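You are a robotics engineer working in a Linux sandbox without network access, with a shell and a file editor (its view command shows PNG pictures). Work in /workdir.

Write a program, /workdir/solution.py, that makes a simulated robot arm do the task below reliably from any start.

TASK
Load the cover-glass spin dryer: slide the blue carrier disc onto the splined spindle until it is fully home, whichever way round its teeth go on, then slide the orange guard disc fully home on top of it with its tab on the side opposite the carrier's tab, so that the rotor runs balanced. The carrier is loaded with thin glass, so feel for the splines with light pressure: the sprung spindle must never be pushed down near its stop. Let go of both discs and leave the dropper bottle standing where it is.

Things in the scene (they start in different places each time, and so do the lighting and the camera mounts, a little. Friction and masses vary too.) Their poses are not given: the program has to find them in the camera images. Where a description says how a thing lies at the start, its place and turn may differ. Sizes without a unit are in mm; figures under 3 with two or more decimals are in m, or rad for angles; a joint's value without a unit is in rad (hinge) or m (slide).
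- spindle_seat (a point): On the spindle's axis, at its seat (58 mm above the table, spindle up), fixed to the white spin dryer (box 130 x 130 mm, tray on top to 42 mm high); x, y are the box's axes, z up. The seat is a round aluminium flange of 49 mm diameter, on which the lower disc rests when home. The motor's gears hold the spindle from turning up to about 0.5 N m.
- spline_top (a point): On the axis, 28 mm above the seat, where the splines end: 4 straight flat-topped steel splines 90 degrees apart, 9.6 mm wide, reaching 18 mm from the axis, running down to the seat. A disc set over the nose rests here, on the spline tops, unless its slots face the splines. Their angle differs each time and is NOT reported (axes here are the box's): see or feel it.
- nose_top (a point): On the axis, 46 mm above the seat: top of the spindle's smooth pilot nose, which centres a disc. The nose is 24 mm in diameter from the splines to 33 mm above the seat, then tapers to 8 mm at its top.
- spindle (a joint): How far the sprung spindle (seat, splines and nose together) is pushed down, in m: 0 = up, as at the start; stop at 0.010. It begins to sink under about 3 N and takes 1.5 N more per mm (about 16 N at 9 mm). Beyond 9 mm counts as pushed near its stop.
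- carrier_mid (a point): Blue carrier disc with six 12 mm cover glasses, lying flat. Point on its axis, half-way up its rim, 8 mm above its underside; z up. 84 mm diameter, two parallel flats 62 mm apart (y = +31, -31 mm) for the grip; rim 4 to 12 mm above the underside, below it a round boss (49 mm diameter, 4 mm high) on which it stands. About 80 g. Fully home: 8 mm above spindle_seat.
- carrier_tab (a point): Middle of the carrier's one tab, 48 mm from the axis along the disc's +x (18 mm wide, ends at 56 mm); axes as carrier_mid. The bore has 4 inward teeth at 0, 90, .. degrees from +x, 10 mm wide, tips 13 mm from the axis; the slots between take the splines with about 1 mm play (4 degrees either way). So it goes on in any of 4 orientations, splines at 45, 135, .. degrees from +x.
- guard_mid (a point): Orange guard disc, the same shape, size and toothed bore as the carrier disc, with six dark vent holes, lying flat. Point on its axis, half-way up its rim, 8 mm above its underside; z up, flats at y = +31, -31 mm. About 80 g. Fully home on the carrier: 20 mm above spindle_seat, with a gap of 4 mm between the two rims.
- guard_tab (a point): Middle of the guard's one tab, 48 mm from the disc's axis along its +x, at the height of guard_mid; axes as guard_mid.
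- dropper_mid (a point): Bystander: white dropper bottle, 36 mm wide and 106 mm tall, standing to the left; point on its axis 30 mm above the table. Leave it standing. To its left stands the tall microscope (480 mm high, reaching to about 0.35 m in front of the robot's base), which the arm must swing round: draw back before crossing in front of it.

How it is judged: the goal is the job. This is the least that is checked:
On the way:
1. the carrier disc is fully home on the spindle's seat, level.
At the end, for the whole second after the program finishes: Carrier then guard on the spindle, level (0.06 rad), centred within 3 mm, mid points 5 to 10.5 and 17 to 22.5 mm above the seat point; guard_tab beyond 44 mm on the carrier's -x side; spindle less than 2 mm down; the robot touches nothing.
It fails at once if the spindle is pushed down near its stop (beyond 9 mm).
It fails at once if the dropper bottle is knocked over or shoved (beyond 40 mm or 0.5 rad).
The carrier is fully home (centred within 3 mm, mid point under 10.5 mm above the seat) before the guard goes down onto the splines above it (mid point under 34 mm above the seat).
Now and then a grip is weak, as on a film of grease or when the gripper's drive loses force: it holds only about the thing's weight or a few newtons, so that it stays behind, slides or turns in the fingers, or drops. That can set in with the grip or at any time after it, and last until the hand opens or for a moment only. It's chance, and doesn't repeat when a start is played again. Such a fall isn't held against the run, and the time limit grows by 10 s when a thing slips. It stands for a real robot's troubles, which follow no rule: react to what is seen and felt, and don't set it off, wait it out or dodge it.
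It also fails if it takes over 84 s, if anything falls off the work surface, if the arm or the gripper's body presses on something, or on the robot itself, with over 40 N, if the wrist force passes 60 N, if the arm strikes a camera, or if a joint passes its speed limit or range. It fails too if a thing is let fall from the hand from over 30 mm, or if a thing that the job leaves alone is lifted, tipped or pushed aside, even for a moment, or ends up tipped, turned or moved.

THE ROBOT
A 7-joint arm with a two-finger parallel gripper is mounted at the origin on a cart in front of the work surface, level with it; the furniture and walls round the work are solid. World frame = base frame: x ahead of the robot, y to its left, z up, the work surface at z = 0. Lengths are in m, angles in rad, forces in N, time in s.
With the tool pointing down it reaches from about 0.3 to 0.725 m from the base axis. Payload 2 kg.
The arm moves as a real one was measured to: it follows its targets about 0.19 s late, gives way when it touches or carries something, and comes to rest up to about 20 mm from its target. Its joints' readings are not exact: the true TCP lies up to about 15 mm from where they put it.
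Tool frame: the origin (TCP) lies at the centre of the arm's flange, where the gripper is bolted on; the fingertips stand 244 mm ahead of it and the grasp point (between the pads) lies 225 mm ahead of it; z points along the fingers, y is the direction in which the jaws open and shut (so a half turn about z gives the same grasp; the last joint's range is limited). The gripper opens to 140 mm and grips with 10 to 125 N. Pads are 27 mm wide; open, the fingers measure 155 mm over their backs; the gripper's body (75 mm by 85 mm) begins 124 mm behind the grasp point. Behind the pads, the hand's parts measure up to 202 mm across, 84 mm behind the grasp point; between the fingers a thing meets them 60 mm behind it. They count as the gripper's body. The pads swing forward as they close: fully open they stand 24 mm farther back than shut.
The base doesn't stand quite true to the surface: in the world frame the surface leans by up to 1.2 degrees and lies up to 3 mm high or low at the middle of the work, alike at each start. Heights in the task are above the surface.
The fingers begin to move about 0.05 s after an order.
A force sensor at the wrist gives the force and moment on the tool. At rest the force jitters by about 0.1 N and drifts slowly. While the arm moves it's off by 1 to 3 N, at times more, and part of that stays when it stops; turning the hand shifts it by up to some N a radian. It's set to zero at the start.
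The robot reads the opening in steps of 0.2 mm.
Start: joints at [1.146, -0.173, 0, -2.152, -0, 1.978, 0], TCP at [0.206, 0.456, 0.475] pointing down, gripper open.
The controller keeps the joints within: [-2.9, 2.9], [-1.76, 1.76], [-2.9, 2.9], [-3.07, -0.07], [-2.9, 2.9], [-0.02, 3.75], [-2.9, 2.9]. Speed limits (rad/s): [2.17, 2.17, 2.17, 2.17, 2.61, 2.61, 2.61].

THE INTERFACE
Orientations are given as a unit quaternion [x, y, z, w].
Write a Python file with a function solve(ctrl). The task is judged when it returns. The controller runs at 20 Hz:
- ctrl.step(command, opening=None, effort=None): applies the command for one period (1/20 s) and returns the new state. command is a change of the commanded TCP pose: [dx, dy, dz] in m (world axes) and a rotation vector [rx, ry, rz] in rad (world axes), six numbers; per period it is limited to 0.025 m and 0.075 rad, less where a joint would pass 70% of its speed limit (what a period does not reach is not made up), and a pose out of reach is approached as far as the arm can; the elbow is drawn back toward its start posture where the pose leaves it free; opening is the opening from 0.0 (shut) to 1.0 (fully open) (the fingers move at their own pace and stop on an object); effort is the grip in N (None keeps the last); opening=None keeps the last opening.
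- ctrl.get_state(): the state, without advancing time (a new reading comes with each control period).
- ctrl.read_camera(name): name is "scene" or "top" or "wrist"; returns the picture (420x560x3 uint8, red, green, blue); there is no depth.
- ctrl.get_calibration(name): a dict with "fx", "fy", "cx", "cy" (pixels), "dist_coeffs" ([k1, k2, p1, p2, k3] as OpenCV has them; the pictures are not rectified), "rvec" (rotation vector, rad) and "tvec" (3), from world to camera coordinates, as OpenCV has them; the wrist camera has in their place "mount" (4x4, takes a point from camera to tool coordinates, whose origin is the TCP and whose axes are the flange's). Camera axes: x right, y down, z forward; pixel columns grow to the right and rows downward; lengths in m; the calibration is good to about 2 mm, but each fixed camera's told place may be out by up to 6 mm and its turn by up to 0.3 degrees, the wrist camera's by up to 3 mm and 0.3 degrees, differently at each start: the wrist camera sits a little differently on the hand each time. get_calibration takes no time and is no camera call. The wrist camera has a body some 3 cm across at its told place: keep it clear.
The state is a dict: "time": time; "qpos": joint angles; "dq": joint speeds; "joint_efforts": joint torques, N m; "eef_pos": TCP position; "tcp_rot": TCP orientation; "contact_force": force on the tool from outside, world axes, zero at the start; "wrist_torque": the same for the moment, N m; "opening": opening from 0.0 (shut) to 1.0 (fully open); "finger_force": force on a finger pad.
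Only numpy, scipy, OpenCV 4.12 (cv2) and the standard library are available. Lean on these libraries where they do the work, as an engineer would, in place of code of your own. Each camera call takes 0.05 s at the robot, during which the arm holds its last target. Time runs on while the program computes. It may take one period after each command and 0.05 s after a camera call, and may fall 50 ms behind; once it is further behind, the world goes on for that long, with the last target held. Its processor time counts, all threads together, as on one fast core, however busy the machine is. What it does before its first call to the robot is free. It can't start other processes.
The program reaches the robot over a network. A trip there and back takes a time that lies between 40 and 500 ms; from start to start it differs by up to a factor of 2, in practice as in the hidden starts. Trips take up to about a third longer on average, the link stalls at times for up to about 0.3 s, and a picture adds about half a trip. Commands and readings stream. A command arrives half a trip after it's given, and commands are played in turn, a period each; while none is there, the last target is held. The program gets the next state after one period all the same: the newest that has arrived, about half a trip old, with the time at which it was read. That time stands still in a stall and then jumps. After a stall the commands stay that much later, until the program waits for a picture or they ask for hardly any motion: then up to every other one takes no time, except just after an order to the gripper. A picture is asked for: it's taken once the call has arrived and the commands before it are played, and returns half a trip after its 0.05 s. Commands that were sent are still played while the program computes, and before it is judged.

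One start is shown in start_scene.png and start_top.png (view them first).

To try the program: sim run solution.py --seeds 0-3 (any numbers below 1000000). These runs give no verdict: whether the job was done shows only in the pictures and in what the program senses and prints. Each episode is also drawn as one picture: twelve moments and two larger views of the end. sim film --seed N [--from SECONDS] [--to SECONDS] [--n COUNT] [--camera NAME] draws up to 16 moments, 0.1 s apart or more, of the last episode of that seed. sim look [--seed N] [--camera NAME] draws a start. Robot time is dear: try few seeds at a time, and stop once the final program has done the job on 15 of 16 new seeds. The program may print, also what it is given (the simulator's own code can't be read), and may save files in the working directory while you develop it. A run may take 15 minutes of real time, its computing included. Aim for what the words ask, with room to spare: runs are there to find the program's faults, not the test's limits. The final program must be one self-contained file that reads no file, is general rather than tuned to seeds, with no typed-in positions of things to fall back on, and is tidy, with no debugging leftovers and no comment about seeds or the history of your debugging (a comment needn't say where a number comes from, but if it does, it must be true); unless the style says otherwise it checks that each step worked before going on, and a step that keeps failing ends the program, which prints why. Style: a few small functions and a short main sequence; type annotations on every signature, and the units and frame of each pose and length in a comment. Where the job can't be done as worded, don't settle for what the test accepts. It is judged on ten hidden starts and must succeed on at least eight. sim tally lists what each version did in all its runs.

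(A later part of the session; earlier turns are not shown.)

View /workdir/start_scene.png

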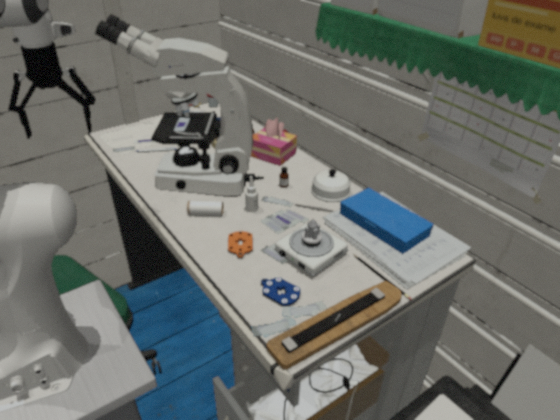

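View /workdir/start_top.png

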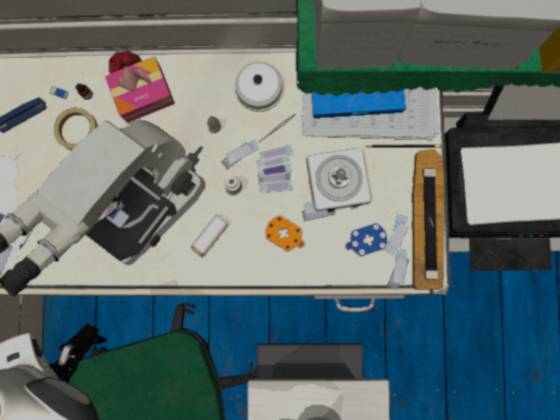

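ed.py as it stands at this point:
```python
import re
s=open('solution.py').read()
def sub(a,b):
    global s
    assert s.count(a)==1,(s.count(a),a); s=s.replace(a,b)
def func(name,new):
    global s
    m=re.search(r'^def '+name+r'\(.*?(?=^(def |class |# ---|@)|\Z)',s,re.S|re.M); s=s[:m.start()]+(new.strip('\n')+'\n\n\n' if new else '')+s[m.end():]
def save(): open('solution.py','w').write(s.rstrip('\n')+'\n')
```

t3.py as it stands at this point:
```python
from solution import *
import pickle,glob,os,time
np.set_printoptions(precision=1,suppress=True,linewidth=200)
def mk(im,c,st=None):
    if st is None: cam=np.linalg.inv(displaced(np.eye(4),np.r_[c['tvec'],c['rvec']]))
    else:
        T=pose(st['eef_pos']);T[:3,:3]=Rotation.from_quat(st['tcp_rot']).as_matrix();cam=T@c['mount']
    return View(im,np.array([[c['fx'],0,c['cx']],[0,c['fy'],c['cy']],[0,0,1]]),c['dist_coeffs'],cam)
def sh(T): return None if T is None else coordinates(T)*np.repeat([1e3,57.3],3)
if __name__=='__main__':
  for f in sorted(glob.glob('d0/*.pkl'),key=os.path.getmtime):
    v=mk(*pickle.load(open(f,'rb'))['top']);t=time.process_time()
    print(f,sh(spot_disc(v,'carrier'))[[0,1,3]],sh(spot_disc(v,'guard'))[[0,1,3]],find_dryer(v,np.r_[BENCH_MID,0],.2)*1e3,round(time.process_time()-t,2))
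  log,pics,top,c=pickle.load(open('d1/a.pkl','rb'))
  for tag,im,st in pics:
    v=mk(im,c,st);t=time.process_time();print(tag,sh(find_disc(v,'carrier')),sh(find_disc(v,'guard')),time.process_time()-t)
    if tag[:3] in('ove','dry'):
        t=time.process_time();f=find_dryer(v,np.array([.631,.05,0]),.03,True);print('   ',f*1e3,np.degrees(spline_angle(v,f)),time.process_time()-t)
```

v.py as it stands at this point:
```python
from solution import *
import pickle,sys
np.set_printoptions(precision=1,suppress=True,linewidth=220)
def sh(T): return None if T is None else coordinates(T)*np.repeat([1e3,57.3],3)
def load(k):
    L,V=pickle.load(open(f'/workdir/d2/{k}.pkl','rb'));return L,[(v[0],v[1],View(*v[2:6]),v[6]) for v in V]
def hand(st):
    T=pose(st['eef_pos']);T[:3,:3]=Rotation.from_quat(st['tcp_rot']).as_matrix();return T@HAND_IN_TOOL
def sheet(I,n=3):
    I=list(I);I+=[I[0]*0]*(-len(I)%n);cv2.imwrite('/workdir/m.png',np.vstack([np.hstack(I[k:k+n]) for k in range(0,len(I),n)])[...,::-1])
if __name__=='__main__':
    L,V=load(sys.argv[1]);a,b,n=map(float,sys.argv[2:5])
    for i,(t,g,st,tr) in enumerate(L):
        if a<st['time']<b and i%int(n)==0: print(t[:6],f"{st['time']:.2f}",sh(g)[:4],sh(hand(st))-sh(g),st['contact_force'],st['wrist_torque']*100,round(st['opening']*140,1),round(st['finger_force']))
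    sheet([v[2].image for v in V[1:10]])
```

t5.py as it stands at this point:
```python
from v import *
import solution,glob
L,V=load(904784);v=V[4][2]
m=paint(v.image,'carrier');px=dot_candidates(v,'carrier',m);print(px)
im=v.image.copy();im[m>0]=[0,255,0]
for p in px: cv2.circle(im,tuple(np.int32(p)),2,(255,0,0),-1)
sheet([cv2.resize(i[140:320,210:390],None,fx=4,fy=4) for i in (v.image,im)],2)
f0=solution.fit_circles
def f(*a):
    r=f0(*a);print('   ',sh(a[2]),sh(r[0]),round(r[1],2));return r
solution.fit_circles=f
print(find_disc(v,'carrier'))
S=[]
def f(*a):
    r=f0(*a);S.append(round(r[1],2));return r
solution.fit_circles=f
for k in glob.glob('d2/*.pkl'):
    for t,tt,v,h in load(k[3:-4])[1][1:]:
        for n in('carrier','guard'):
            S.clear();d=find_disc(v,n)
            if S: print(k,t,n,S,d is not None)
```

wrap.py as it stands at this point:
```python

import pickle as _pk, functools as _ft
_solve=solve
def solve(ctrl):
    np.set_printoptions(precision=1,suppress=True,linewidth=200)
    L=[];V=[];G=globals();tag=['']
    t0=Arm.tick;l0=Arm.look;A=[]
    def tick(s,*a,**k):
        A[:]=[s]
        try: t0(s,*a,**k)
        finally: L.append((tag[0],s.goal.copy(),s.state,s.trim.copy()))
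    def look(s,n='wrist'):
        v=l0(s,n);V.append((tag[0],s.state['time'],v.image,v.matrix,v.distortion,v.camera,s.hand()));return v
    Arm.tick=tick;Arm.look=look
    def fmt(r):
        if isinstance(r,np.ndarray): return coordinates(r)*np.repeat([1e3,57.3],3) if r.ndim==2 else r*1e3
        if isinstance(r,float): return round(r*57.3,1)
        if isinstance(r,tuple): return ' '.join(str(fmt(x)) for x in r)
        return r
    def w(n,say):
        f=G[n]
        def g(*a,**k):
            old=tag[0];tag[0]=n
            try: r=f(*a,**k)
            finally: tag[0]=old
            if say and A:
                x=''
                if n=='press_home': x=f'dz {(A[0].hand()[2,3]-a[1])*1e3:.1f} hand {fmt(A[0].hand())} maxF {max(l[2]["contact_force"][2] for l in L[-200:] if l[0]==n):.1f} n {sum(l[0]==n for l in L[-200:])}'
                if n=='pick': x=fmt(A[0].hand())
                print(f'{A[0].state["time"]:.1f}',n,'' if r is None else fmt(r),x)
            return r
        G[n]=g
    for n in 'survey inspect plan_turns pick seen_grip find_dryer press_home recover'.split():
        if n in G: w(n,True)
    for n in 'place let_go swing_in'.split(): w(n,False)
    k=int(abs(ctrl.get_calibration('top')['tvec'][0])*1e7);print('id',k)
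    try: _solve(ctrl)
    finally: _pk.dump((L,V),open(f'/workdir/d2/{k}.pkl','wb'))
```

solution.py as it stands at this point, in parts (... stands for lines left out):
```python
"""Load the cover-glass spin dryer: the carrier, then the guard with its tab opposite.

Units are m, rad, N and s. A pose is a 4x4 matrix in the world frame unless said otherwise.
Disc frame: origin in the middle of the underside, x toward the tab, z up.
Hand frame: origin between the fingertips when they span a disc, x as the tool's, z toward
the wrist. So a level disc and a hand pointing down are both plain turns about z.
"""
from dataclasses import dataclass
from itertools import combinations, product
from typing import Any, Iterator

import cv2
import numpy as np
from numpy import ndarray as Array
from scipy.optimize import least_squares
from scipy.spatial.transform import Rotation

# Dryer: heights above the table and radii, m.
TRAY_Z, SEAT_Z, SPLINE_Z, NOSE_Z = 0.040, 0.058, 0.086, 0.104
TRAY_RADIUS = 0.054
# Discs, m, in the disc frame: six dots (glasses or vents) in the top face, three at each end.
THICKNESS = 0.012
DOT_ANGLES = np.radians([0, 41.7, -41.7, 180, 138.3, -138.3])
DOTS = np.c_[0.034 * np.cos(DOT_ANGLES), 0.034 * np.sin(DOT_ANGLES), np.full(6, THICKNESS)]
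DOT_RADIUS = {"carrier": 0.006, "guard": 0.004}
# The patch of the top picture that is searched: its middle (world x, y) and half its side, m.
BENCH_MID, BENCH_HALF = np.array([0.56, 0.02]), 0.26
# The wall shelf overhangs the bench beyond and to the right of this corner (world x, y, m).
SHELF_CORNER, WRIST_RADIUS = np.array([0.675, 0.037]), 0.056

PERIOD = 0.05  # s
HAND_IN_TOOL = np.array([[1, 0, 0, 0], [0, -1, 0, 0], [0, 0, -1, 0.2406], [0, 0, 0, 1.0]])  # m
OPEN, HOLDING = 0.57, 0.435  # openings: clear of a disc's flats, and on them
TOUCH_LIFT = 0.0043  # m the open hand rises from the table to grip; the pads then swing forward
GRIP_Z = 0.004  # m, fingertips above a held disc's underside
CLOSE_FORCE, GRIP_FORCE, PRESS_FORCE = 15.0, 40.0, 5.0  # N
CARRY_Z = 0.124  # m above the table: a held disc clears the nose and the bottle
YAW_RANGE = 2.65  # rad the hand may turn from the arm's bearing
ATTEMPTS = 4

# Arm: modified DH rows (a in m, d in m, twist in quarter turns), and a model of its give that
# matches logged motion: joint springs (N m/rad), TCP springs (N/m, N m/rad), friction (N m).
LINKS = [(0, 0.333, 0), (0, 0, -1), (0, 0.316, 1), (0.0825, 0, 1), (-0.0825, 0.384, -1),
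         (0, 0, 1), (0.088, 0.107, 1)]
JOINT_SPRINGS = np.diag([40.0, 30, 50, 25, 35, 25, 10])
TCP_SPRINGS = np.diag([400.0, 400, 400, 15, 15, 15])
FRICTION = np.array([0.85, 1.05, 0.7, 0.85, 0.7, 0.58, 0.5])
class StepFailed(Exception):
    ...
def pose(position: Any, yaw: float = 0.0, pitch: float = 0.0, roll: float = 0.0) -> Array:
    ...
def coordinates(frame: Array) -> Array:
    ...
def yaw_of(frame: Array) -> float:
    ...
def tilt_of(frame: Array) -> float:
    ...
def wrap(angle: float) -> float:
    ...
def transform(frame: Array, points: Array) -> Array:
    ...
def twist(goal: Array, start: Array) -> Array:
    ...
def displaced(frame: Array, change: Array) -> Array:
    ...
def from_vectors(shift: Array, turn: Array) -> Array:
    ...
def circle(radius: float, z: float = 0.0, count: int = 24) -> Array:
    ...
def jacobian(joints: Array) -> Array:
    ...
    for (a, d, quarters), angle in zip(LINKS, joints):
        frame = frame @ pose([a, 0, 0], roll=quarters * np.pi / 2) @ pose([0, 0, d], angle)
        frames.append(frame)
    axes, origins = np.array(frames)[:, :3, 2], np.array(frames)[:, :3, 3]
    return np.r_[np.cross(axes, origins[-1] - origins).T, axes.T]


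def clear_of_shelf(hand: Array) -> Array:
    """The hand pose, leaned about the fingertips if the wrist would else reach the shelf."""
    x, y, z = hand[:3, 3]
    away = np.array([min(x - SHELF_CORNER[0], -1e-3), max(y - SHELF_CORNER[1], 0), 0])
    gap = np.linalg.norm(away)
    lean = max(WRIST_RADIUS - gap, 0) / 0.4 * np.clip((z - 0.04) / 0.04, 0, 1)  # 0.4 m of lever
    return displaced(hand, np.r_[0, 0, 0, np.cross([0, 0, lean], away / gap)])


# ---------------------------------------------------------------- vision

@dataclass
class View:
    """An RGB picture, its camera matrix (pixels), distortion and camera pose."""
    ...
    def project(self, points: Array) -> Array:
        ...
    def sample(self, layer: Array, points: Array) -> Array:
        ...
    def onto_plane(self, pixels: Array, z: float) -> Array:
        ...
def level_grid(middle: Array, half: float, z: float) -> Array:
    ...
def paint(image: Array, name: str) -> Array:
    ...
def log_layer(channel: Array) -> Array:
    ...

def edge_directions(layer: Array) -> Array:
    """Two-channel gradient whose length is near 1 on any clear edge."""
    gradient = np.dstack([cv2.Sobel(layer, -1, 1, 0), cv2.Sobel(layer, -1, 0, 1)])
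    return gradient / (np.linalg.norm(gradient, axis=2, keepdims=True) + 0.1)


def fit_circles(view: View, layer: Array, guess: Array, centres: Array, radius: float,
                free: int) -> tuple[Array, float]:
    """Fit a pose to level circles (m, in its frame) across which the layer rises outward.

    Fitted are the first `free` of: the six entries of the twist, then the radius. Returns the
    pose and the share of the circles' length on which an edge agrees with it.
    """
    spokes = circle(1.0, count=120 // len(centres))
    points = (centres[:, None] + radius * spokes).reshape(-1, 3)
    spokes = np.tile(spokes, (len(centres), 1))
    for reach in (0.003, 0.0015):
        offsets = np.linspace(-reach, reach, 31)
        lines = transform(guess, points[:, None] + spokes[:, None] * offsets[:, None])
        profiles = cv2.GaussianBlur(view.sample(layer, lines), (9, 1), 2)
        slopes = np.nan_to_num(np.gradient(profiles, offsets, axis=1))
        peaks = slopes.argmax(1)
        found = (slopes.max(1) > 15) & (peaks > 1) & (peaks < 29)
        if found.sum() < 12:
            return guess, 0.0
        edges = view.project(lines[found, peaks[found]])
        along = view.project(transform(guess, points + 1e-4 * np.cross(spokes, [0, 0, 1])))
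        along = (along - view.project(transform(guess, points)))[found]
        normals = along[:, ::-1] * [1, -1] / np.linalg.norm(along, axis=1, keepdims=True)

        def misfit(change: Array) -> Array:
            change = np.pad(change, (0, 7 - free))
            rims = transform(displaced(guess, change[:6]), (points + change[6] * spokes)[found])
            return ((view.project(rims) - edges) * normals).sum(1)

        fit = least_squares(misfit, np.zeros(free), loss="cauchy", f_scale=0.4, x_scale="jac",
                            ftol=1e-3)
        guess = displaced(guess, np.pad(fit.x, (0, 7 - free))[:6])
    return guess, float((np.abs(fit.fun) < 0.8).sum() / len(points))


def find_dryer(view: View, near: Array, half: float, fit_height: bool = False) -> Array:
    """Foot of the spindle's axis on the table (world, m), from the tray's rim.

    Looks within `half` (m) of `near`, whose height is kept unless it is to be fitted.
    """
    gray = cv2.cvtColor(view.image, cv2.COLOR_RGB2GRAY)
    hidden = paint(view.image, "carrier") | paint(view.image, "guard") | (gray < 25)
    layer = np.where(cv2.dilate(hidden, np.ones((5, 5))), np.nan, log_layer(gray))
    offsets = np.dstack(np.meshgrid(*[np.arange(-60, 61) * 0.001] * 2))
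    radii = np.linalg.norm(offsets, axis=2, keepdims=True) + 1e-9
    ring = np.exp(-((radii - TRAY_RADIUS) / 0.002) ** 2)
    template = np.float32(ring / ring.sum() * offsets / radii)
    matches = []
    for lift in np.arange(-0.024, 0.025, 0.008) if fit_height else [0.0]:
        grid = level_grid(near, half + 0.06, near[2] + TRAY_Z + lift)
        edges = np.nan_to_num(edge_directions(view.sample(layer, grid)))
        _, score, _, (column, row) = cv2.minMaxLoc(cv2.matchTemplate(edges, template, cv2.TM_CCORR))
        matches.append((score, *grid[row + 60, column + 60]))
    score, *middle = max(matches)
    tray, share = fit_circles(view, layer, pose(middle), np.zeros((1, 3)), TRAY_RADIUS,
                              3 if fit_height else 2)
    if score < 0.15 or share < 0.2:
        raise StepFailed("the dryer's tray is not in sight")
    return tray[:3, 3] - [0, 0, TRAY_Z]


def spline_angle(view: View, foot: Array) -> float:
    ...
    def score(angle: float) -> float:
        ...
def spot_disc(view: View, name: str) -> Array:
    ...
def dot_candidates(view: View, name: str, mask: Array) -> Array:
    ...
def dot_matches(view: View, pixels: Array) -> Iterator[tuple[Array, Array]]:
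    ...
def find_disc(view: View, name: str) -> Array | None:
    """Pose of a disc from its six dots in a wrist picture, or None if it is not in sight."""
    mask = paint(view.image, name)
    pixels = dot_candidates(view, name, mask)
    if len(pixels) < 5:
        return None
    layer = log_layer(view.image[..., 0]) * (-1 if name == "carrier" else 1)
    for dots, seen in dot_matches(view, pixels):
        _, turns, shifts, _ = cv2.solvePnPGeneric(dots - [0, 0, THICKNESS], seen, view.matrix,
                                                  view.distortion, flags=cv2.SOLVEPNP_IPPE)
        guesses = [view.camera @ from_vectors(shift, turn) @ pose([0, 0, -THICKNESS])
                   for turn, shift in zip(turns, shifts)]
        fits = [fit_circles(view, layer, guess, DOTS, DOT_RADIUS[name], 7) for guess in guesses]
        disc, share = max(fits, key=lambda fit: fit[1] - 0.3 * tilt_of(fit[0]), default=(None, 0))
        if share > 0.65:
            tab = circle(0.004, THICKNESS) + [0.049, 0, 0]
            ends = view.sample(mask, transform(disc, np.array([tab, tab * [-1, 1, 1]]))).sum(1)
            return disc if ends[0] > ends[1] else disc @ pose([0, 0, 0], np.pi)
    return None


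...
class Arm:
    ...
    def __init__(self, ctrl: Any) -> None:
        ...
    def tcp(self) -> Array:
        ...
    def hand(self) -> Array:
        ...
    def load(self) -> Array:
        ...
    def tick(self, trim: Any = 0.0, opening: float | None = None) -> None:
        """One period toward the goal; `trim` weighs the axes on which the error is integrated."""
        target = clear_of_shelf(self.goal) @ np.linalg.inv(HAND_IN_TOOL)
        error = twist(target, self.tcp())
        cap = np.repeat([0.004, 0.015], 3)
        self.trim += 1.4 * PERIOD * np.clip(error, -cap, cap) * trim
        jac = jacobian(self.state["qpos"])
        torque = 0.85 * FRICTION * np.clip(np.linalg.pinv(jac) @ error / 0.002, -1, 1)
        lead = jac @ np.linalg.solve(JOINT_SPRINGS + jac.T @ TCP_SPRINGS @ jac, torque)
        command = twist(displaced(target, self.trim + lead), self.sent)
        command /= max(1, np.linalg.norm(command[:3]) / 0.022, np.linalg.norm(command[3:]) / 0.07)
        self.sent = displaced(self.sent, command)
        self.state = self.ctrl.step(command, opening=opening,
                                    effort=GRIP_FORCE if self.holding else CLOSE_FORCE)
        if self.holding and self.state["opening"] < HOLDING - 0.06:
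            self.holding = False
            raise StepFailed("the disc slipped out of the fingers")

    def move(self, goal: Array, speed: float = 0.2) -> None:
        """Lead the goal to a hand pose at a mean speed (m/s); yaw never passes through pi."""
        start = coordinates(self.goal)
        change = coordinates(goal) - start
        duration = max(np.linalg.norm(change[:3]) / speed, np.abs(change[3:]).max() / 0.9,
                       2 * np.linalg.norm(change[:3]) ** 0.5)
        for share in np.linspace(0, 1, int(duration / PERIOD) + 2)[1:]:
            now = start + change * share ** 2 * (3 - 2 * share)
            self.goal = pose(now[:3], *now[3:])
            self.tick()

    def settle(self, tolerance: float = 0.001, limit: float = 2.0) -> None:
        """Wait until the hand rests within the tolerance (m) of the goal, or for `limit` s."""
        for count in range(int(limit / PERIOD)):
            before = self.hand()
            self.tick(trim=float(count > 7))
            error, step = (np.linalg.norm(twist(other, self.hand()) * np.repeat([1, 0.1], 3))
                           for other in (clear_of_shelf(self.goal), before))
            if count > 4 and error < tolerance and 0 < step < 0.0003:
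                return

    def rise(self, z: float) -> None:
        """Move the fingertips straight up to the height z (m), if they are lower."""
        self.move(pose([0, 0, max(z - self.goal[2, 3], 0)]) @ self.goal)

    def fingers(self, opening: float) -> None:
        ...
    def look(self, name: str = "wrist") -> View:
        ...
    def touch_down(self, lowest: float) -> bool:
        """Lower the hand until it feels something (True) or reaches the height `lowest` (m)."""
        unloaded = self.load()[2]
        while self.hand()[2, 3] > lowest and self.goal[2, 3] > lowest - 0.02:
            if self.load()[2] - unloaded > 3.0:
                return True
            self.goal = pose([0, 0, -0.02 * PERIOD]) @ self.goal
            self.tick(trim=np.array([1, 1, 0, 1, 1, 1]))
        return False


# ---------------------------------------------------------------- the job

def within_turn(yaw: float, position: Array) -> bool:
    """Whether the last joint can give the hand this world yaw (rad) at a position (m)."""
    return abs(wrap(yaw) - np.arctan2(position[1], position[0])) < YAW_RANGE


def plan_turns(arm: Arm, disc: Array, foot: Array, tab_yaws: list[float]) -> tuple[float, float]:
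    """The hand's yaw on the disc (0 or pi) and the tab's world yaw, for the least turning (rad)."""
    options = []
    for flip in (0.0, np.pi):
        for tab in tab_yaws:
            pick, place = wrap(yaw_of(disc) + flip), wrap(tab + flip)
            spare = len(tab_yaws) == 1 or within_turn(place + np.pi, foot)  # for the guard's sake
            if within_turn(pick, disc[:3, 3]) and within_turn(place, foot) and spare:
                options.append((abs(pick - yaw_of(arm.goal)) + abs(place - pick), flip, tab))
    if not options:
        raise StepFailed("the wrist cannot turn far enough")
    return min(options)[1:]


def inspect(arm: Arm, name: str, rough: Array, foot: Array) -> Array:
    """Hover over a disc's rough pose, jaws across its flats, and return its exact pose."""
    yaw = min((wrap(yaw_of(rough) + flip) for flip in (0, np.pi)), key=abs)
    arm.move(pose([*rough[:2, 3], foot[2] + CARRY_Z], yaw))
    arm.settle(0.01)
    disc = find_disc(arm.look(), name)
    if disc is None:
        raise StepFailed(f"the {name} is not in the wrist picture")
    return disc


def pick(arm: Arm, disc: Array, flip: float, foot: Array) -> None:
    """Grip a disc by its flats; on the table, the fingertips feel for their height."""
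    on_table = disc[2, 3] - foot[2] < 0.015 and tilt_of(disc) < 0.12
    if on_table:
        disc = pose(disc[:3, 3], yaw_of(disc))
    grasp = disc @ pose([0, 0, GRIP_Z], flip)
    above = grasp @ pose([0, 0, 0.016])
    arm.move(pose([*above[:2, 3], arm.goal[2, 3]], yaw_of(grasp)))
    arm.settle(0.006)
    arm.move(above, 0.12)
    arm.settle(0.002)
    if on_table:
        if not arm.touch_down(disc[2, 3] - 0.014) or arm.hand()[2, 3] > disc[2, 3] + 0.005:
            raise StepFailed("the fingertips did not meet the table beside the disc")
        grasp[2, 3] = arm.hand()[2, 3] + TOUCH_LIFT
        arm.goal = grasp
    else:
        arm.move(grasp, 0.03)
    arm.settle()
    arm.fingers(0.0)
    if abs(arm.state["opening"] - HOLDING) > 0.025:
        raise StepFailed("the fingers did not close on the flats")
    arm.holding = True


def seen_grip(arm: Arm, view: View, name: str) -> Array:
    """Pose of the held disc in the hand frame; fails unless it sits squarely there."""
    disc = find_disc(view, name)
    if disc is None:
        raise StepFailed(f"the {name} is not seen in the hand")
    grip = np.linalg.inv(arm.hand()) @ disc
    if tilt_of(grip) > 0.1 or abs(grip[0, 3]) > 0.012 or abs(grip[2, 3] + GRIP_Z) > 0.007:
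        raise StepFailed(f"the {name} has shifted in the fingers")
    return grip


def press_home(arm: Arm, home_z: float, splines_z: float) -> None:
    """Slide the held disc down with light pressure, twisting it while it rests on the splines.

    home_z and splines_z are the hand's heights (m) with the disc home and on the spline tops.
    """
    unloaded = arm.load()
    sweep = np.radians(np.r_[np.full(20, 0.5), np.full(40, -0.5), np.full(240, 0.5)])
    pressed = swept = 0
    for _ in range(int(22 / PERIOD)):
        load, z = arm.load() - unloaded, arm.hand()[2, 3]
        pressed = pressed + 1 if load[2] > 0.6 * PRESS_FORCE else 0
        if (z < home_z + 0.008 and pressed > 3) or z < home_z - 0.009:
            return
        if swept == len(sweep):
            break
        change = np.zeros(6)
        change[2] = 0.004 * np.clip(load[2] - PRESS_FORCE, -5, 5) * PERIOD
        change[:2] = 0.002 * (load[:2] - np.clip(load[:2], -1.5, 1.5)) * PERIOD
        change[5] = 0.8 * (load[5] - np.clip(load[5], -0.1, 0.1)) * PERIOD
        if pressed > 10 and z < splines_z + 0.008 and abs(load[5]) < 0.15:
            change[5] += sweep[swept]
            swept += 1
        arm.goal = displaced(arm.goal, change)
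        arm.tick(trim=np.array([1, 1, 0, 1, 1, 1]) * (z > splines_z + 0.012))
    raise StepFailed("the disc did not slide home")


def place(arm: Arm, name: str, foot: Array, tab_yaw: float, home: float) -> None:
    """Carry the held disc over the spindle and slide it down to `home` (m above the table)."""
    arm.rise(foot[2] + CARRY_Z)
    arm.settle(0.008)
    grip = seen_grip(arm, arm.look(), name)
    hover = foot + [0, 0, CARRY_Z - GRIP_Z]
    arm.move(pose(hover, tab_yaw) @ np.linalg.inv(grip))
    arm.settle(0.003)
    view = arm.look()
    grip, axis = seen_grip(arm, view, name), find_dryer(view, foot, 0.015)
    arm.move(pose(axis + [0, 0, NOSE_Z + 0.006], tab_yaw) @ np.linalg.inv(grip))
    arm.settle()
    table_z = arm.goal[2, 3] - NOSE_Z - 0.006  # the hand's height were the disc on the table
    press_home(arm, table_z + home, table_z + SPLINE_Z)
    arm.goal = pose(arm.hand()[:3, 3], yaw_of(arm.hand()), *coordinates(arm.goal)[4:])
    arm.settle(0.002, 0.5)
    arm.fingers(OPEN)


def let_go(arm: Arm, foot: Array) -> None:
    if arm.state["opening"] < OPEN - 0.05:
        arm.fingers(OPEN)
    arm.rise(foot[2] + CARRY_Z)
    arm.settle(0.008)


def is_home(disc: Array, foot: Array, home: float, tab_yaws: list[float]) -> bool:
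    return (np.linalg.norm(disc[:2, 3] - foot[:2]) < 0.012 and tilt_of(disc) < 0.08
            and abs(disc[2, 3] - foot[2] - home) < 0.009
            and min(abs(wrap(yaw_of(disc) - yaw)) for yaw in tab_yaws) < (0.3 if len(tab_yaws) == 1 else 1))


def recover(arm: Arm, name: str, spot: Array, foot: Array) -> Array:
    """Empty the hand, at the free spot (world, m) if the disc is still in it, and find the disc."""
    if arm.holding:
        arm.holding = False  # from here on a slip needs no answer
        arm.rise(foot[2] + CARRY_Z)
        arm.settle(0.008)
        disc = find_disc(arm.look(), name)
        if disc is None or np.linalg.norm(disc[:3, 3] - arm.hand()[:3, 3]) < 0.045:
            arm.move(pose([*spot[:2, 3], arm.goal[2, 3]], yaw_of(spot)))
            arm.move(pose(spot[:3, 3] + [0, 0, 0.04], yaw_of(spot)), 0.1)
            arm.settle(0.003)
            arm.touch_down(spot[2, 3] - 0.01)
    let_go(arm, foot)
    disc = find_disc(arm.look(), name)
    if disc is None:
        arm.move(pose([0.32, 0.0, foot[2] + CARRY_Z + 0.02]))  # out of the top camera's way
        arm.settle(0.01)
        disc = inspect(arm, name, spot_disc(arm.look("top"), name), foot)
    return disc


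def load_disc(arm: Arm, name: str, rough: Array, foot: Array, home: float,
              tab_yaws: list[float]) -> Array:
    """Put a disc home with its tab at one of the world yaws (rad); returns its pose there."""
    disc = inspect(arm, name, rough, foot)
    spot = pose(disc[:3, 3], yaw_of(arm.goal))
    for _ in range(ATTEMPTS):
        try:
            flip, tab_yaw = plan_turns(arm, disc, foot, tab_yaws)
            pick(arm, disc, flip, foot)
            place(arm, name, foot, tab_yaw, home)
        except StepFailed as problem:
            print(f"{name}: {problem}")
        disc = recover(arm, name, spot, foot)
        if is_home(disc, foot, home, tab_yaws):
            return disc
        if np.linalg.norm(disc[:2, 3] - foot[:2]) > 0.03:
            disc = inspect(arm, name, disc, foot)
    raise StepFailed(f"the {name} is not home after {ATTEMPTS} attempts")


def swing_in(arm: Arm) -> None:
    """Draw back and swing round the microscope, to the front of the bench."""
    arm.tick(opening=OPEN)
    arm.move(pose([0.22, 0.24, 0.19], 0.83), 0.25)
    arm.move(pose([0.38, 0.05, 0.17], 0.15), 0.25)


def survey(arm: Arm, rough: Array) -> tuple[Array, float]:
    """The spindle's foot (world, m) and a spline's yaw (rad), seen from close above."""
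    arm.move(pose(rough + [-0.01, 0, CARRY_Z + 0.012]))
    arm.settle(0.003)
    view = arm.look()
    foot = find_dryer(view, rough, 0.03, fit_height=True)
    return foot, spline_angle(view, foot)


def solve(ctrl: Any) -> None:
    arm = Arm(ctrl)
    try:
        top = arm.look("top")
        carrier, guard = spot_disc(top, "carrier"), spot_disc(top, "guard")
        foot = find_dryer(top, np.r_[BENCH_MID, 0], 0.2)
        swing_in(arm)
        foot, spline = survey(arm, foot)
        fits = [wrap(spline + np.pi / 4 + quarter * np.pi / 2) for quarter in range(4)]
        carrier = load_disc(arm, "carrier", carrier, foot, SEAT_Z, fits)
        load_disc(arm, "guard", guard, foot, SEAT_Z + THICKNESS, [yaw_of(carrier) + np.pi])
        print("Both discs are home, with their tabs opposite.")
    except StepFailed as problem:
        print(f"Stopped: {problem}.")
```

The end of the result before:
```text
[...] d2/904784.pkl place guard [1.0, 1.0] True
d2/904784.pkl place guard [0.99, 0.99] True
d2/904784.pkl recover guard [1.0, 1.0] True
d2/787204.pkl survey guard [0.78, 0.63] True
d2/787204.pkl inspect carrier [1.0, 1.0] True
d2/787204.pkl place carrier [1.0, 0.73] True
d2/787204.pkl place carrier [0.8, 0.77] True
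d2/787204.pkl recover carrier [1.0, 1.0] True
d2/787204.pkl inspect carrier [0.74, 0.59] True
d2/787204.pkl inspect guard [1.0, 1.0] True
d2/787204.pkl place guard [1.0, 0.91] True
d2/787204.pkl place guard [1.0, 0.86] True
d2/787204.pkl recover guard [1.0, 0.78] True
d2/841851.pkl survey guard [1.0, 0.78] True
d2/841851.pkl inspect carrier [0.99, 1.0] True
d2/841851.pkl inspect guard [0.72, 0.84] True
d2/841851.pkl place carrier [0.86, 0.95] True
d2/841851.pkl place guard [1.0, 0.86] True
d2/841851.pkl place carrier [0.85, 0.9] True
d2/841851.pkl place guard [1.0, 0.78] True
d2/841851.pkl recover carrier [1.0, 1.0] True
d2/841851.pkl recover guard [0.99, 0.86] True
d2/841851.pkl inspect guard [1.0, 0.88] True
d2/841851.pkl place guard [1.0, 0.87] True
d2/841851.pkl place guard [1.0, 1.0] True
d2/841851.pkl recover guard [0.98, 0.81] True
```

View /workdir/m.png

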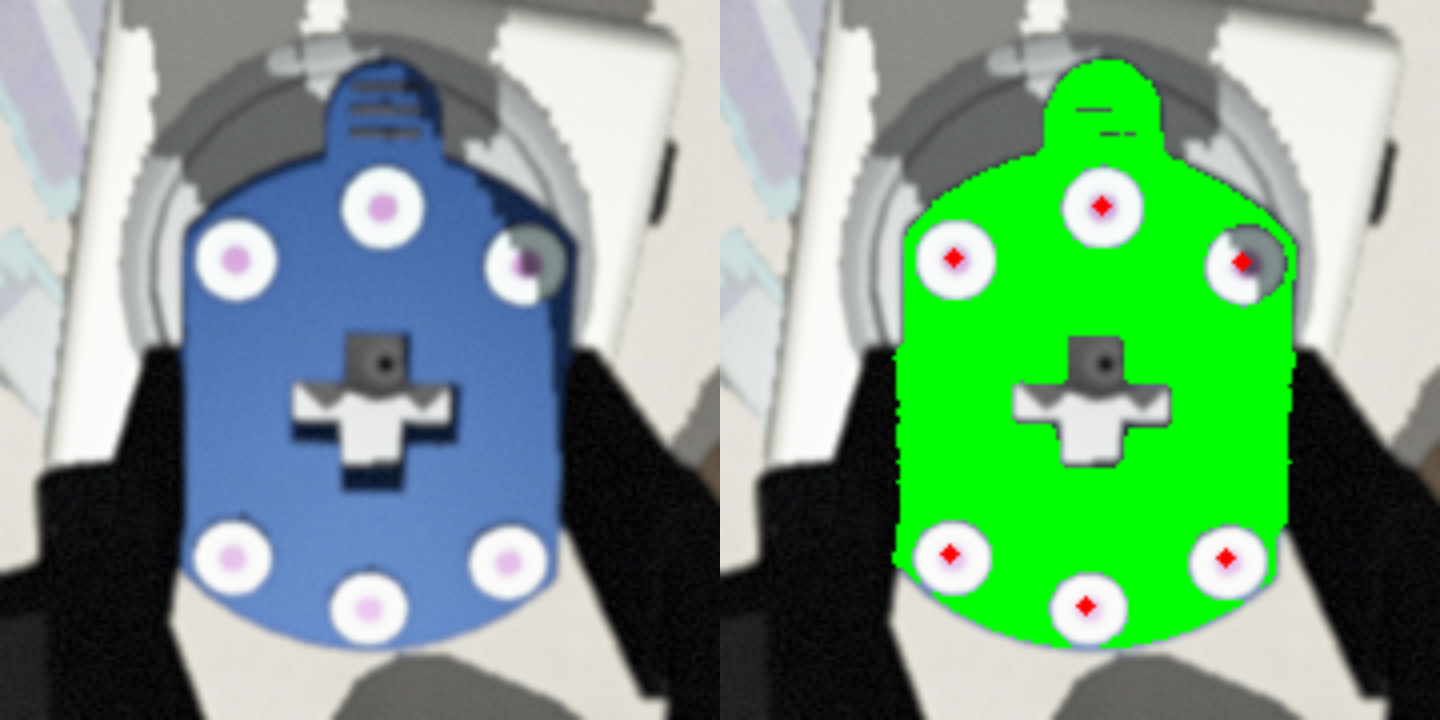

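```bash
cd /workdir; cat > e5.py <<'E'
from ed import *
import ed
sub('TRAY_RADIUS = 0.054','TRAY_RADIUS = 0.0542')
sub('DOTS = np.c_[0.034 * np.cos(DOT_ANGLES), 0.034 * np.sin(DOT_ANGLES),','DOTS = np.c_[0.0338 * np.cos(DOT_ANGLES), 0.0338 * np.sin(DOT_ANGLES),')
sub('"carrier": 0.006,','"carrier": 0.0068,')
sub('GRIP_Z = 0.004','GRIP_Z = 0.0035')
sub('0.57, 0.435','0.55, 0.435')
func('fit_circles','''
def fit_circles(view: View, layer: Array, guess: Array, centres: Array, radius: float,
                free: int) -> tuple[Array, float]:
    """Fit a pose to level circles (m, in its frame) across which the layer rises outward.

    Fitted are the first `free` of: the six entries of the twist, then the radius. Returns the
    pose and the share of the circles' length on which an edge agrees with it.
    """
    spokes = np.tile(circle(1.0, count=120 // len(centres)), (len(centres), 1))
    points = np.repeat(centres, 120 // len(centres), axis=0) + radius * spokes
    for reach in (0.003, 0.002):
        offsets = np.linspace(-reach, reach, 31)
        lines = transform(guess, points[:, None] + spokes[:, None] * offsets[:, None])
        profiles = cv2.GaussianBlur(view.sample(layer, lines), (9, 1), 2)
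        slopes = np.nan_to_num(np.gradient(profiles, offsets, axis=1))
        peaks = slopes.argmax(1)
        found = (slopes.max(1) > 15) & (peaks > 1) & (peaks < 29)
        if found.sum() < 12:
            return guess, 0.0
        edges = view.project(lines[found, peaks[found]])
        along = view.project(transform(guess, points + 1e-4 * np.cross(spokes, [0, 0, 1])))
        along = (along - view.project(transform(guess, points)))[found]
        normals = along[:, ::-1] * [1, -1] / np.linalg.norm(along, axis=1, keepdims=True)

        def misfit(values: Array) -> Array:
            """Pixels by which the circles miss the edges."""
            values = np.pad(values, (0, 7 - free))
            rims = transform(displaced(guess, values[:6]), (points + values[6] * spokes)[found])
            return ((view.project(rims) - edges) * normals).sum(1)

        fit = least_squares(misfit, np.zeros(free), loss="cauchy", f_scale=0.4, x_scale="jac",
                            ftol=1e-3)
        change = np.pad(fit.x, (0, 7 - free))
        guess, points = displaced(guess, change[:6]), points + change[6] * spokes
    return guess, float(np.exp(-(fit.fun / 0.7) ** 2).sum() / len(points))
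''')
sub('share > 0.65','share > 0.5')
sub('score < 0.15 or share < 0.2','score < 0.12 or share < 0.15')
func('clear_of_shelf','''
def clear_of_shelf(hand: Array) -> Array:
    """The hand pose, leaned back about the fingertips if the wrist would else reach the shelf."""
    lever = 0.4  # m from the fingertips up to the part of the wrist that is at risk
    x, y, z = transform(hand, np.array([0, 0, lever]))
    farthest = SHELF_CORNER[0] - WRIST_RADIUS + max(y - SHELF_CORNER[1], 0) ** 2 / (2 * WRIST_RADIUS)
    lean = max(x - farthest, 0) / lever * np.clip((z - 0.44) / 0.04, 0, 1)
    return displaced(hand, np.array([0, 0, 0, 0, -lean, 0]))
''')
sub('''        for share in np.linspace(0, 1, int(duration / PERIOD) + 2)[1:]:
''','''        unloaded = self.load()[2]
        for share in np.linspace(0, 1, int(duration / PERIOD) + 2)[1:]:
            if change[2] < -0.005 and self.load()[2] - unloaded > 7.0:
                self.goal = self.hand()
                raise StepFailed("the hand ran into something")
''')
sub('''            before = self.hand()
''','''            before, time = self.hand(), self.state["time"]
''')
sub('0 < step < 0.0003:','step < 0.0003 and self.state["time"] > time:')
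sub('''        """Move the fingertips straight up to the height z (m), if they are lower."""
        self.move(pose([0, 0, max(z - self.goal[2, 3], 0)]) @ self.goal)
''','''        """Take the fingertips straight up to at least the height z (m), ending level."""
        self.move(pose([*self.goal[:2, 3], max(z, self.goal[2, 3])], yaw_of(self.goal)))
''')
i=ed.s.index('# ---------------------------------------------------------------- the job')
ed.s=ed.s[:i]+'''# ---------------------------------------------------------------- the job

@dataclass
class Job:
    """Where one disc has to go."""
    name: str
    foot: Array  # the spindle's axis on the table: world, m
    height: float  # of the disc's underside above the table when home, m
    tab_yaws: list[float]  # world yaws of the tab at which it should go on, rad

    def is_done(self, disc: Array) -> bool:
        """Whether a disc seen at this pose is home, and the right way round if that matters."""
        offset = disc[:3, 3] - self.foot - [0, 0, self.height]
        turned = self.name == "guard" and abs(wrap(yaw_of(disc) - self.tab_yaws[0])) > 0.25
        return (np.linalg.norm(offset[:2]) < 0.012 and abs(offset[2]) < 0.007
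                and tilt_of(disc) < 0.09 and not turned)


def within_turn(yaw: float, position: Array) -> bool:
    """Whether the last joint can give the hand this world yaw (rad) at a world position (m)."""
    return abs(wrap(yaw) - np.arctan2(position[1], position[0])) < YAW_RANGE


def plan_turns(arm: Arm, job: Job, disc: Array) -> tuple[float, float]:
    """The hand's yaw on the disc (0 or pi) and the tab's world yaw, for the least turning (rad).

    The carrier goes on so that the guard can follow it with the hand either way round.
    """
    options = []
    for flip, tab in product((0.0, np.pi), job.tab_yaws):
        start, end = wrap(yaw_of(disc) + flip), wrap(tab + flip)
        if (within_turn(start, disc[:3, 3]) and within_turn(end, job.foot)
                and (job.name == "guard" or within_turn(end + np.pi, job.foot))):
            options.append((abs(start - yaw_of(arm.goal)) + abs(end - start), flip, tab))
    if not options:
        raise StepFailed("the wrist cannot turn far enough")
    return min(options)[1:]


def inspect(arm: Arm, job: Job, rough: Array) -> Array:
    """Hover over a disc's rough pose, ready to grip, and return its exact pose."""
    yaw = yaw_of(rough) + plan_turns(arm, job, rough)[0]
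    for shift in (0.0, 0.025, -0.025):  # m along the hand's x, for another view if one fails
        arm.move(pose([*rough[:2, 3], job.foot[2] + CARRY_Z], yaw) @ pose([shift, 0, 0]))
        arm.settle(0.01)
        disc = find_disc(arm.look(), job.name)
        if disc is not None:
            return disc
    raise StepFailed(f"the {job.name} is not seen face up in the wrist picture")


def pick(arm: Arm, job: Job, disc: Array, flip: float) -> None:
    """Grip a disc by its flats; on the table, the fingertips feel for their height."""
    on_table = disc[2, 3] - job.foot[2] < 0.015 and tilt_of(disc) < 0.1
    if on_table:
        disc = pose(disc[:3, 3], yaw_of(disc))
    grasp = disc @ pose([0, 0, GRIP_Z], flip)
    above = grasp @ pose([0, 0, 0.015])
    arm.move(pose([*above[:2, 3], arm.goal[2, 3]], yaw_of(grasp)))
    arm.move(above, 0.1 if on_table else 0.03)
    arm.settle(0.003)
    if on_table:
        if not arm.touch_down(disc[2, 3] - 0.014) or arm.hand()[2, 3] > disc[2, 3] + 0.005:
            raise StepFailed("the fingertips did not meet the table beside the disc")
        grasp[2, 3] = arm.hand()[2, 3] + TOUCH_LIFT
        arm.goal = grasp
    else:
        arm.move(grasp, 0.02)
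    arm.settle(0.0015, 1.2)
    arm.fingers(0.0)
    if abs(arm.state["opening"] - HOLDING) > 0.025:
        raise StepFailed("the fingers did not close on the flats")
    arm.holding = True


def seen_grip(arm: Arm, view: View, name: str) -> Array:
    """Pose of the held disc in the hand frame; fails unless it sits squarely there."""
    disc = find_disc(view, name)
    if disc is None:
        raise StepFailed("the disc is not seen in the hand")
    grip = np.linalg.inv(arm.hand()) @ disc
    if tilt_of(grip) > 0.1 or abs(grip[0, 3]) > 0.014 or abs(grip[2, 3] + GRIP_Z) > 0.007:
        raise StepFailed("the disc has shifted in the fingers")
    return grip


def press_home(arm: Arm, home_z: float, splines_z: float) -> None:
    """Slide the held disc down with light pressure, twisting it while it rests on the splines.

    home_z and splines_z are the hand's world heights (m) with the disc home and on the spline
    tops. The hand gives way to side loads and to torque about the spindle.
    """
    unloaded = arm.load()
    inward = -np.sign(yaw_of(arm.goal))  # the way in which the last joint has room
    sweep = list(inward * np.radians(np.repeat([-0.6, 0.6], [20, 160])))  # rad per period
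    pressed = 0  # periods for which the disc has met resistance
    for _ in range(int(18 / PERIOD)):
        load, z = arm.load() - unloaded, arm.hand()[2, 3]
        pressed = pressed + 1 if load[2] > 0.6 * PRESS_FORCE else 0
        on_splines = abs(z - splines_z) < 0.007
        if (z < home_z + 0.006 and pressed > 3) or z < home_z - 0.007:
            return
        if not sweep or (pressed > 50 and not on_splines):
            break
        change = np.zeros(6)
        change[:2] = 0.002 * (load[:2] - np.clip(load[:2], -1.5, 1.5)) * PERIOD
        change[2] = 0.004 * np.clip(load[2] - PRESS_FORCE, -5, 5) * PERIOD
        change[5] = 0.8 * (load[5] - np.clip(load[5], -0.1, 0.1)) * PERIOD
        if on_splines and pressed > 10 and abs(load[5]) < 0.15:
            change[5] += sweep.pop(0)
        arm.goal = displaced(arm.goal, change)
        arm.tick(trim=LEVEL_AXES * (z > splines_z + 0.012))
    if arm.hand()[2, 3] > splines_z - 0.007:  # any lower, it is on the splines and may be let go
        raise StepFailed("the disc did not go onto the splines")


def place(arm: Arm, job: Job, tab_yaw: float) -> None:
    """Carry the held disc over the spindle, slide it home with its tab at a world yaw (rad)."""
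    arm.rise(job.foot[2] + CARRY_Z)
    arm.settle(limit=0.3)
    grip = seen_grip(arm, arm.look(), job.name)
    arm.move(pose(job.foot + [0, 0, CARRY_Z - GRIP_Z], tab_yaw) @ np.linalg.inv(grip))
    arm.settle(0.005)
    view = arm.look()
    grip, axis = seen_grip(arm, view, job.name), find_dryer(view, job.foot, 0.01)
    axis = job.foot if axis is None else axis  # the disc may hide the tray
    start = NOSE_Z + 0.004
    arm.move(pose(axis + [0, 0, start], tab_yaw) @ np.linalg.inv(grip))
    arm.settle(0.0015, 1.5)
    press_home(arm, arm.goal[2, 3] - start + job.height, arm.goal[2, 3] - start + SPLINE_Z)
    arm.goal = pose(arm.hand()[:3, 3], yaw_of(arm.hand()), *coordinates(arm.goal)[4:])
    arm.settle(0.002, 0.4)
    arm.fingers(OPEN)


def put_back(arm: Arm, job: Job, spot: Array) -> None:
    """Set a badly held disc down on the table, with the hand at a free spot (a pose)."""
    arm.holding = False
    arm.rise(job.foot[2] + CARRY_Z)
    arm.settle(limit=0.3)
    disc = find_disc(arm.look(), job.name)
    if disc is None or np.linalg.norm(disc[:3, 3] - arm.hand()[:3, 3]) < 0.03:
        arm.move(pose([*spot[:2, 3], arm.goal[2, 3]], yaw_of(spot)))
        arm.move(pose([0, 0, 0.03]) @ spot, 0.07)
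        arm.settle(0.003, 0.5)
        arm.touch_down(spot[2, 3] - 0.01)


def let_go_and_look(arm: Arm, job: Job) -> Array:
    """Open the hand, rise, and return the disc's pose wherever it lies now."""
    if arm.state["opening"] < OPEN - 0.05:
        arm.fingers(OPEN)
    arm.rise(job.foot[2] + CARRY_Z)
    arm.settle(0.008, 1.0)
    disc = find_disc(arm.look(), job.name)
    if disc is None:
        arm.move(pose([0.32, 0.0, job.foot[2] + CARRY_Z + 0.02]))  # out of the top camera's way
        arm.settle(0.01)
        disc = inspect(arm, job, spot_disc(arm.look("top"), job.name))
    return disc


def load_disc(arm: Arm, job: Job, rough: Array) -> Array:
    """Put the disc that lies at a rough pose home on the spindle; returns its pose there."""
    disc = inspect(arm, job, rough)
    spot = pose(disc[:3, 3], yaw_of(arm.goal))
    for _ in range(ATTEMPTS):
        try:
            flip, tab_yaw = plan_turns(arm, job, disc)
            pick(arm, job, disc, flip)
            place(arm, job, tab_yaw)
        except StepFailed as problem:
            print(f"{job.name}: {problem}")
            if arm.holding:
                with suppress(StepFailed):  # meeting the table early is a way of arriving too
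                    put_back(arm, job, spot)
        disc = let_go_and_look(arm, job)
        if job.is_done(disc):
            return disc
        if np.linalg.norm(disc[:2, 3] - arm.goal[:2, 3]) > 0.03:
            disc = inspect(arm, job, disc)
    raise StepFailed(f"the {job.name} is not home after {ATTEMPTS} attempts")


def swing_in(arm: Arm) -> None:
    """Draw back and swing round the microscope, to the front of the bench."""
    arm.tick(opening=OPEN)
    arm.move(pose([0.22, 0.24, 0.19], 0.83), 0.25)
    arm.move(pose([0.38, 0.05, 0.17], 0.15), 0.25)


def survey(arm: Arm, top: View) -> tuple[Array, float]:
    """The spindle's foot (world, m) and a spline's world yaw (rad), seen from close above."""
    rough = find_dryer(top, np.r_[BENCH_MID, 0], 0.2)
    if rough is None:
        raise StepFailed("the dryer is not in the top picture")
    for yaw in (0.0, 0.6, -0.6):
        arm.move(pose(rough + [0, 0, CARRY_Z + 0.018], yaw))
        arm.settle(0.006)
        view = arm.look()
        foot = find_dryer(view, rough, 0.035, fit_height=True)
        if foot is not None:
            return foot, spline_angle(view, foot)
    raise StepFailed("the dryer is not in the wrist picture")


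def solve(ctrl: Any) -> None:
    arm = Arm(ctrl)
    try:
        top = arm.look("top")
        carrier, guard = spot_disc(top, "carrier"), spot_disc(top, "guard")
        swing_in(arm)
        foot, spline = survey(arm, top)
        fits = [spline + np.pi / 4 + quarter * np.pi / 2 for quarter in range(4)]
        carrier = load_disc(arm, Job("carrier", foot, SEAT_Z, fits), carrier)
        load_disc(arm, Job("guard", foot, SEAT_Z + THICKNESS, [yaw_of(carrier) + np.pi]), guard)
        print("Both discs are home, with their tabs opposite.")
    except StepFailed as problem:
        print(f"Stopped: {problem}.")
'''
sub('from dataclasses','from contextlib import suppress\nfrom dataclasses')
sub('trim=np.array([1, 1, 0, 1, 1, 1]))','trim=LEVEL_AXES)')
sub('ATTEMPTS = 4','LEVEL_AXES = np.array([1, 1, 0, 1, 1, 1])  # all of a twist but its height\nATTEMPTS = 4')
sub('''fit_height: bool = False) -> Array:
    """Foot of the spindle's axis on the table (world, m), from the tray's rim.
''','''fit_height: bool = False) -> Array | None:
    """Foot of the spindle's axis on the table (world, m) from the tray's rim, or None.
''')
sub('''    if score < 0.12 or share < 0.15:
        raise StepFailed("the dryer's tray is not in sight")
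    return tray[:3, 3] - [0, 0, TRAY_Z]''','''    return tray[:3, 3] - [0, 0, TRAY_Z] if score > 0.12 and share > 0.15 else None''')
save()
E
python3 e5.py; sed -i 's/press_home recover/press_home let_go_and_look put_back/; s/place let_go swing_in/place swing_in/' wrap.py; python3 t5.py | tail -n +8 | awk '{printf "%s | ", substr($0,11)} NR%3==0{print ""}'; python3 t3.py | tail -38 | cut -c1-110; python3 - <<'E'
from v import *
import solution,glob
f0=solution.fit_circles
def f(*a):
    r=f0(*a)
    if a[4]>.05: print(round(r[1],2),end=' ')
    return r
solution.fit_circles=f
for k,p in((841851,(.632,.05)),(787204,(.592,.114)),(904784,(.608,.148))):
    L,V=load(k);ft=find_dryer(V[1][2],np.r_[p,0],.035,True);print(ft*1e3,spline_angle(V[1][2],ft)*57.3)
    for t,_,v,h in V[2:]:
        if np.linalg.norm(h[:2,3]-ft[:2])<.02: print(t,find_dryer(v,ft,.01)*1e3)
E
```

```text
 140.5 132.3 -98.9  -0.2  -0.3] [615.1 140.5 132.5 -98.9  -0.2  -0.5] 0.94 | 6  145.9  135.4 -102.9   40.1  -10.5] [ 614.9  145.1  136.3 -102.4   34.    -7.5] 0.33 |    0.   0.6] | 
2  0.   0.1] |    1.   0.1] |    0.   1. ]] | 
pkl survey carrier [0.81, 0.5] True | pkl survey guard [0.73, 0.51] True | pkl inspect carrier [0.89, 0.89] True | 
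pkl inspect guard [0.93, 0.56] True | pkl place carrier [0.9, 0.91] True | pkl place guard [0.95, 0.57] True | 
pkl place carrier [0.94, 0.33] True | pkl place guard [0.93, 0.49] True | pkl recover carrier [0.93, 0.34] True | 
pkl recover guard [0.94, 0.48] True | pkl recover carrier [0.87, 0.86] True | pkl recover guard [0.92, 0.49] True | 
pkl inspect carrier [0.87, 0.87] True | pkl inspect guard [0.94, 0.48] True | pkl place carrier [0.91, 0.91] True | 
pkl place guard [0.94, 0.59] True | pkl place carrier [0.93, 0.33] True | pkl place guard [0.94, 0.52] True | 
pkl recover carrier [0.92, 0.92] True | pkl recover guard [0.91, 0.5] True | pkl inspect guard [0.9, 0.71] True | 
pkl place guard [0.95, 0.95] True | pkl place guard [0.92, 0.92] True | pkl recover guard [0.93, 0.93] True | 
pkl survey guard [0.7, 0.48] True | pkl inspect carrier [0.9, 0.9] True | pkl place carrier [0.9, 0.9] True | 
pkl place carrier [0.9, 0.9] True | pkl recover carrier [0.89, 0.86] True | pkl inspect carrier [0.67, 0.39] True | 
pkl inspect guard [0.89, 0.91] True | pkl place guard [0.96, 0.77] True | pkl place guard [0.91, 0.9] True | 
pkl recover guard [0.88, 0.58] True | pkl survey guard [0.88, 0.55] True | pkl inspect carrier [0.86, 0.88] True | 
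pkl inspect guard [0.9, 0.53] True | pkl place carrier [0.9, 0.89] True | pkl place guard [0.9, 0.55] True | 
pkl place carrier [0.9, 0.89] True | pkl place guard [0.91, 0.54] True | pkl recover carrier [0.9, 0.91] True | 
pkl recover guard [0.9, 0.54] True | pkl inspect guard [0.86, 0.88] True | pkl place guard [0.93, 0.75] True | 
pkl place guard [0.95, 0.77] True | pkl recover guard [0.9, 0.59] True | d0/802921.pkl [438.  68. 110.] [ 464. -154. -120.] [612.7  43.3   0. ] 0.18
d0/787204.pkl [410. -92.  60.] [400. 174.  70.] [592.2 113.9   0. ] 0.16
d0/841851.pkl [ 466.  102. -160.] [546. -82. -20.] [632.4  50.8   0. ] 0.16
d0/904784.pkl [ 548.  -40. -170.] [440. 130.  10.] [608.2 148.5   0. ] 0.16
d0/822858.pkl [428. 108. 110.] [ 516. -102.   40.] [631.3  71.4   0. ] 0.16
d0/506203.pkl [500. -74. -10.] [494.  66.  80.] [626.6  55.2   0. ] 0.15
d0/812063.pkl [528. -38. 120.] [ 460. -138. -150.] [574.9 100.7   0. ] 0.16
d0/571644.pkl [488. -36. 150.] [418. 128. -90.] [630.7 101.9   0. ] 0.16
d0/683591.pkl [442. 112.  90.] [ 472.  -34. -160.] [602.6 102.4   0. ] 0.17
d0/780881.pkl [442. 108.  70.] [ 462. -120. -130.] [596.9  -7.    0. ] 0.16
d0/842975.pkl [ 584. -132.  110.] [484. 144. 150.] [642.7  54.3   0. ] 0.17
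d0/698557.pkl [462. 126. 170.] [ 536. -150.  -60.] [592.1  56.2   0. ] 0.16
d0/535476.pkl [512. -66.  70.] [464. 106. -70.] [615.4 155.    0. ] 0.17
d0/919356.pkl [ 614. -116.   70.] [484. -12. 110.] [633.   65.3   0. ] 0.16
d0/924962.pkl [544.  14.  50.] [ 478. -124. -120.] [672.3 134.    0. ] 0.16
d0/852693.pkl [428. 118.  50.] [ 622. -108.  140.] [624.6 104.4   0. ] 0.16
d0/756512.pkl [ 500. -146.   30.] [ 396.  156. -110.] [550.6  49.7   0. ] 0.16
d0/885399.pkl [ 434. -134.   90.] [ 392.  190. -110.] [557.6  11.4   0. ] 0.16
d0/927954.pkl [580. -34. 180.] [ 484.  112. -130.] [622.8  92.2   0. ] 0.16
d0/843113.pkl [472. -58.  70.] [ 452.  126. -120.] [625.4 111.    0. ] 0.16
d0/610605.pkl [ 528. -150.   30.] [426. -46. -30.] [588.2   4.    0. ] 0.16
d0/512159.pkl [460.  86.  80.] [ 640. -102.  -60.] [638.8  84.1   0. ] 0.16
d0/677042.pkl [516. -82. 170.] [428.  58. -50.] [581.5  80.    0. ] 0.17
d0/359518.pkl [562. -84.  70.] [430. 152. 160.] [630.7  74.2   0. ] 0.16
over [ 476.5   96.4    5.7 -163.     0.4    0.8] [554.6 -90.6   9.2 -19.8  -0.1   0.6] 0.066301685
    [637.9  41.2  16. ] 52.0 0.1394981839999998
dry1 [ 475.1   97.8    6.3 -163.1    1.6    0. ] [553.9 -89.2   9.  -20.    0.3  -0. ] 0.05668603999999977
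    [639.8  43.   11.7] 53.0 0.1374133620000002
dry2 [ 473.9   99.1    5.8 -163.     1.4    0.1] [553.2 -88.9   7.2 -19.7  -0.9  -0.8] 0.057661981999999945
    [639.7  44.3  10. ] 52.0 0.13730966199999983
dry3 [ 474.9   95.5    7.4 -163.1    2.3   -0.2] None 0.07528342999999982
    [639.6  42.   11.9] 52.0 0.1402960129999995
car [ 475.4   98.7    8.8 -162.8   -0.4    0.6] [554.7 -87.9   9.9 -19.7  -0.7   0.4] 0.06632245499999989
free None None 0.00880850199999994
touch None None 0.008212625999999723
o0.443 [ 475.5   99.3    7.  -162.6    0.7    0.1] None 0.04088859800000044
o0 [ 475.4   99.2    7.2 -162.5    0.6    0.1] None 0.04026559700000032
o1 None None 0.007995674000000008
0.69 [640.4  42.3  10.1] 52.00383039242304
0.36 place [637.6  45.8  10.1]
0.38 recover [636.8  45.8  10.1]
0.38 place [637.6  42.9  10.1]
0.41 recover [636.9  45.3  10.1]
0.66 [608.5  95.7  10.8] 45.00331476267378
0.36 place [608.5  99.2  10.8]
0.41 recover [608.1 100.9  10.8]
0.34 place [604.5  96.5  10.8]
0.41 recover [603.4  96.6  10.8]
0.63 [615.2 141.6  11. ] 37.00272547153178
0.31 place [612.7 142.1  11. ]
0.29 recover [612.8 140.2  11. ]
0.34 place [613.3 143.   11. ]
0.37 recover [613.  142.9  11. ]
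0.3 place [612.7 143.3  11. ]
0.32 recover [612.7 142.8  11. ]
```

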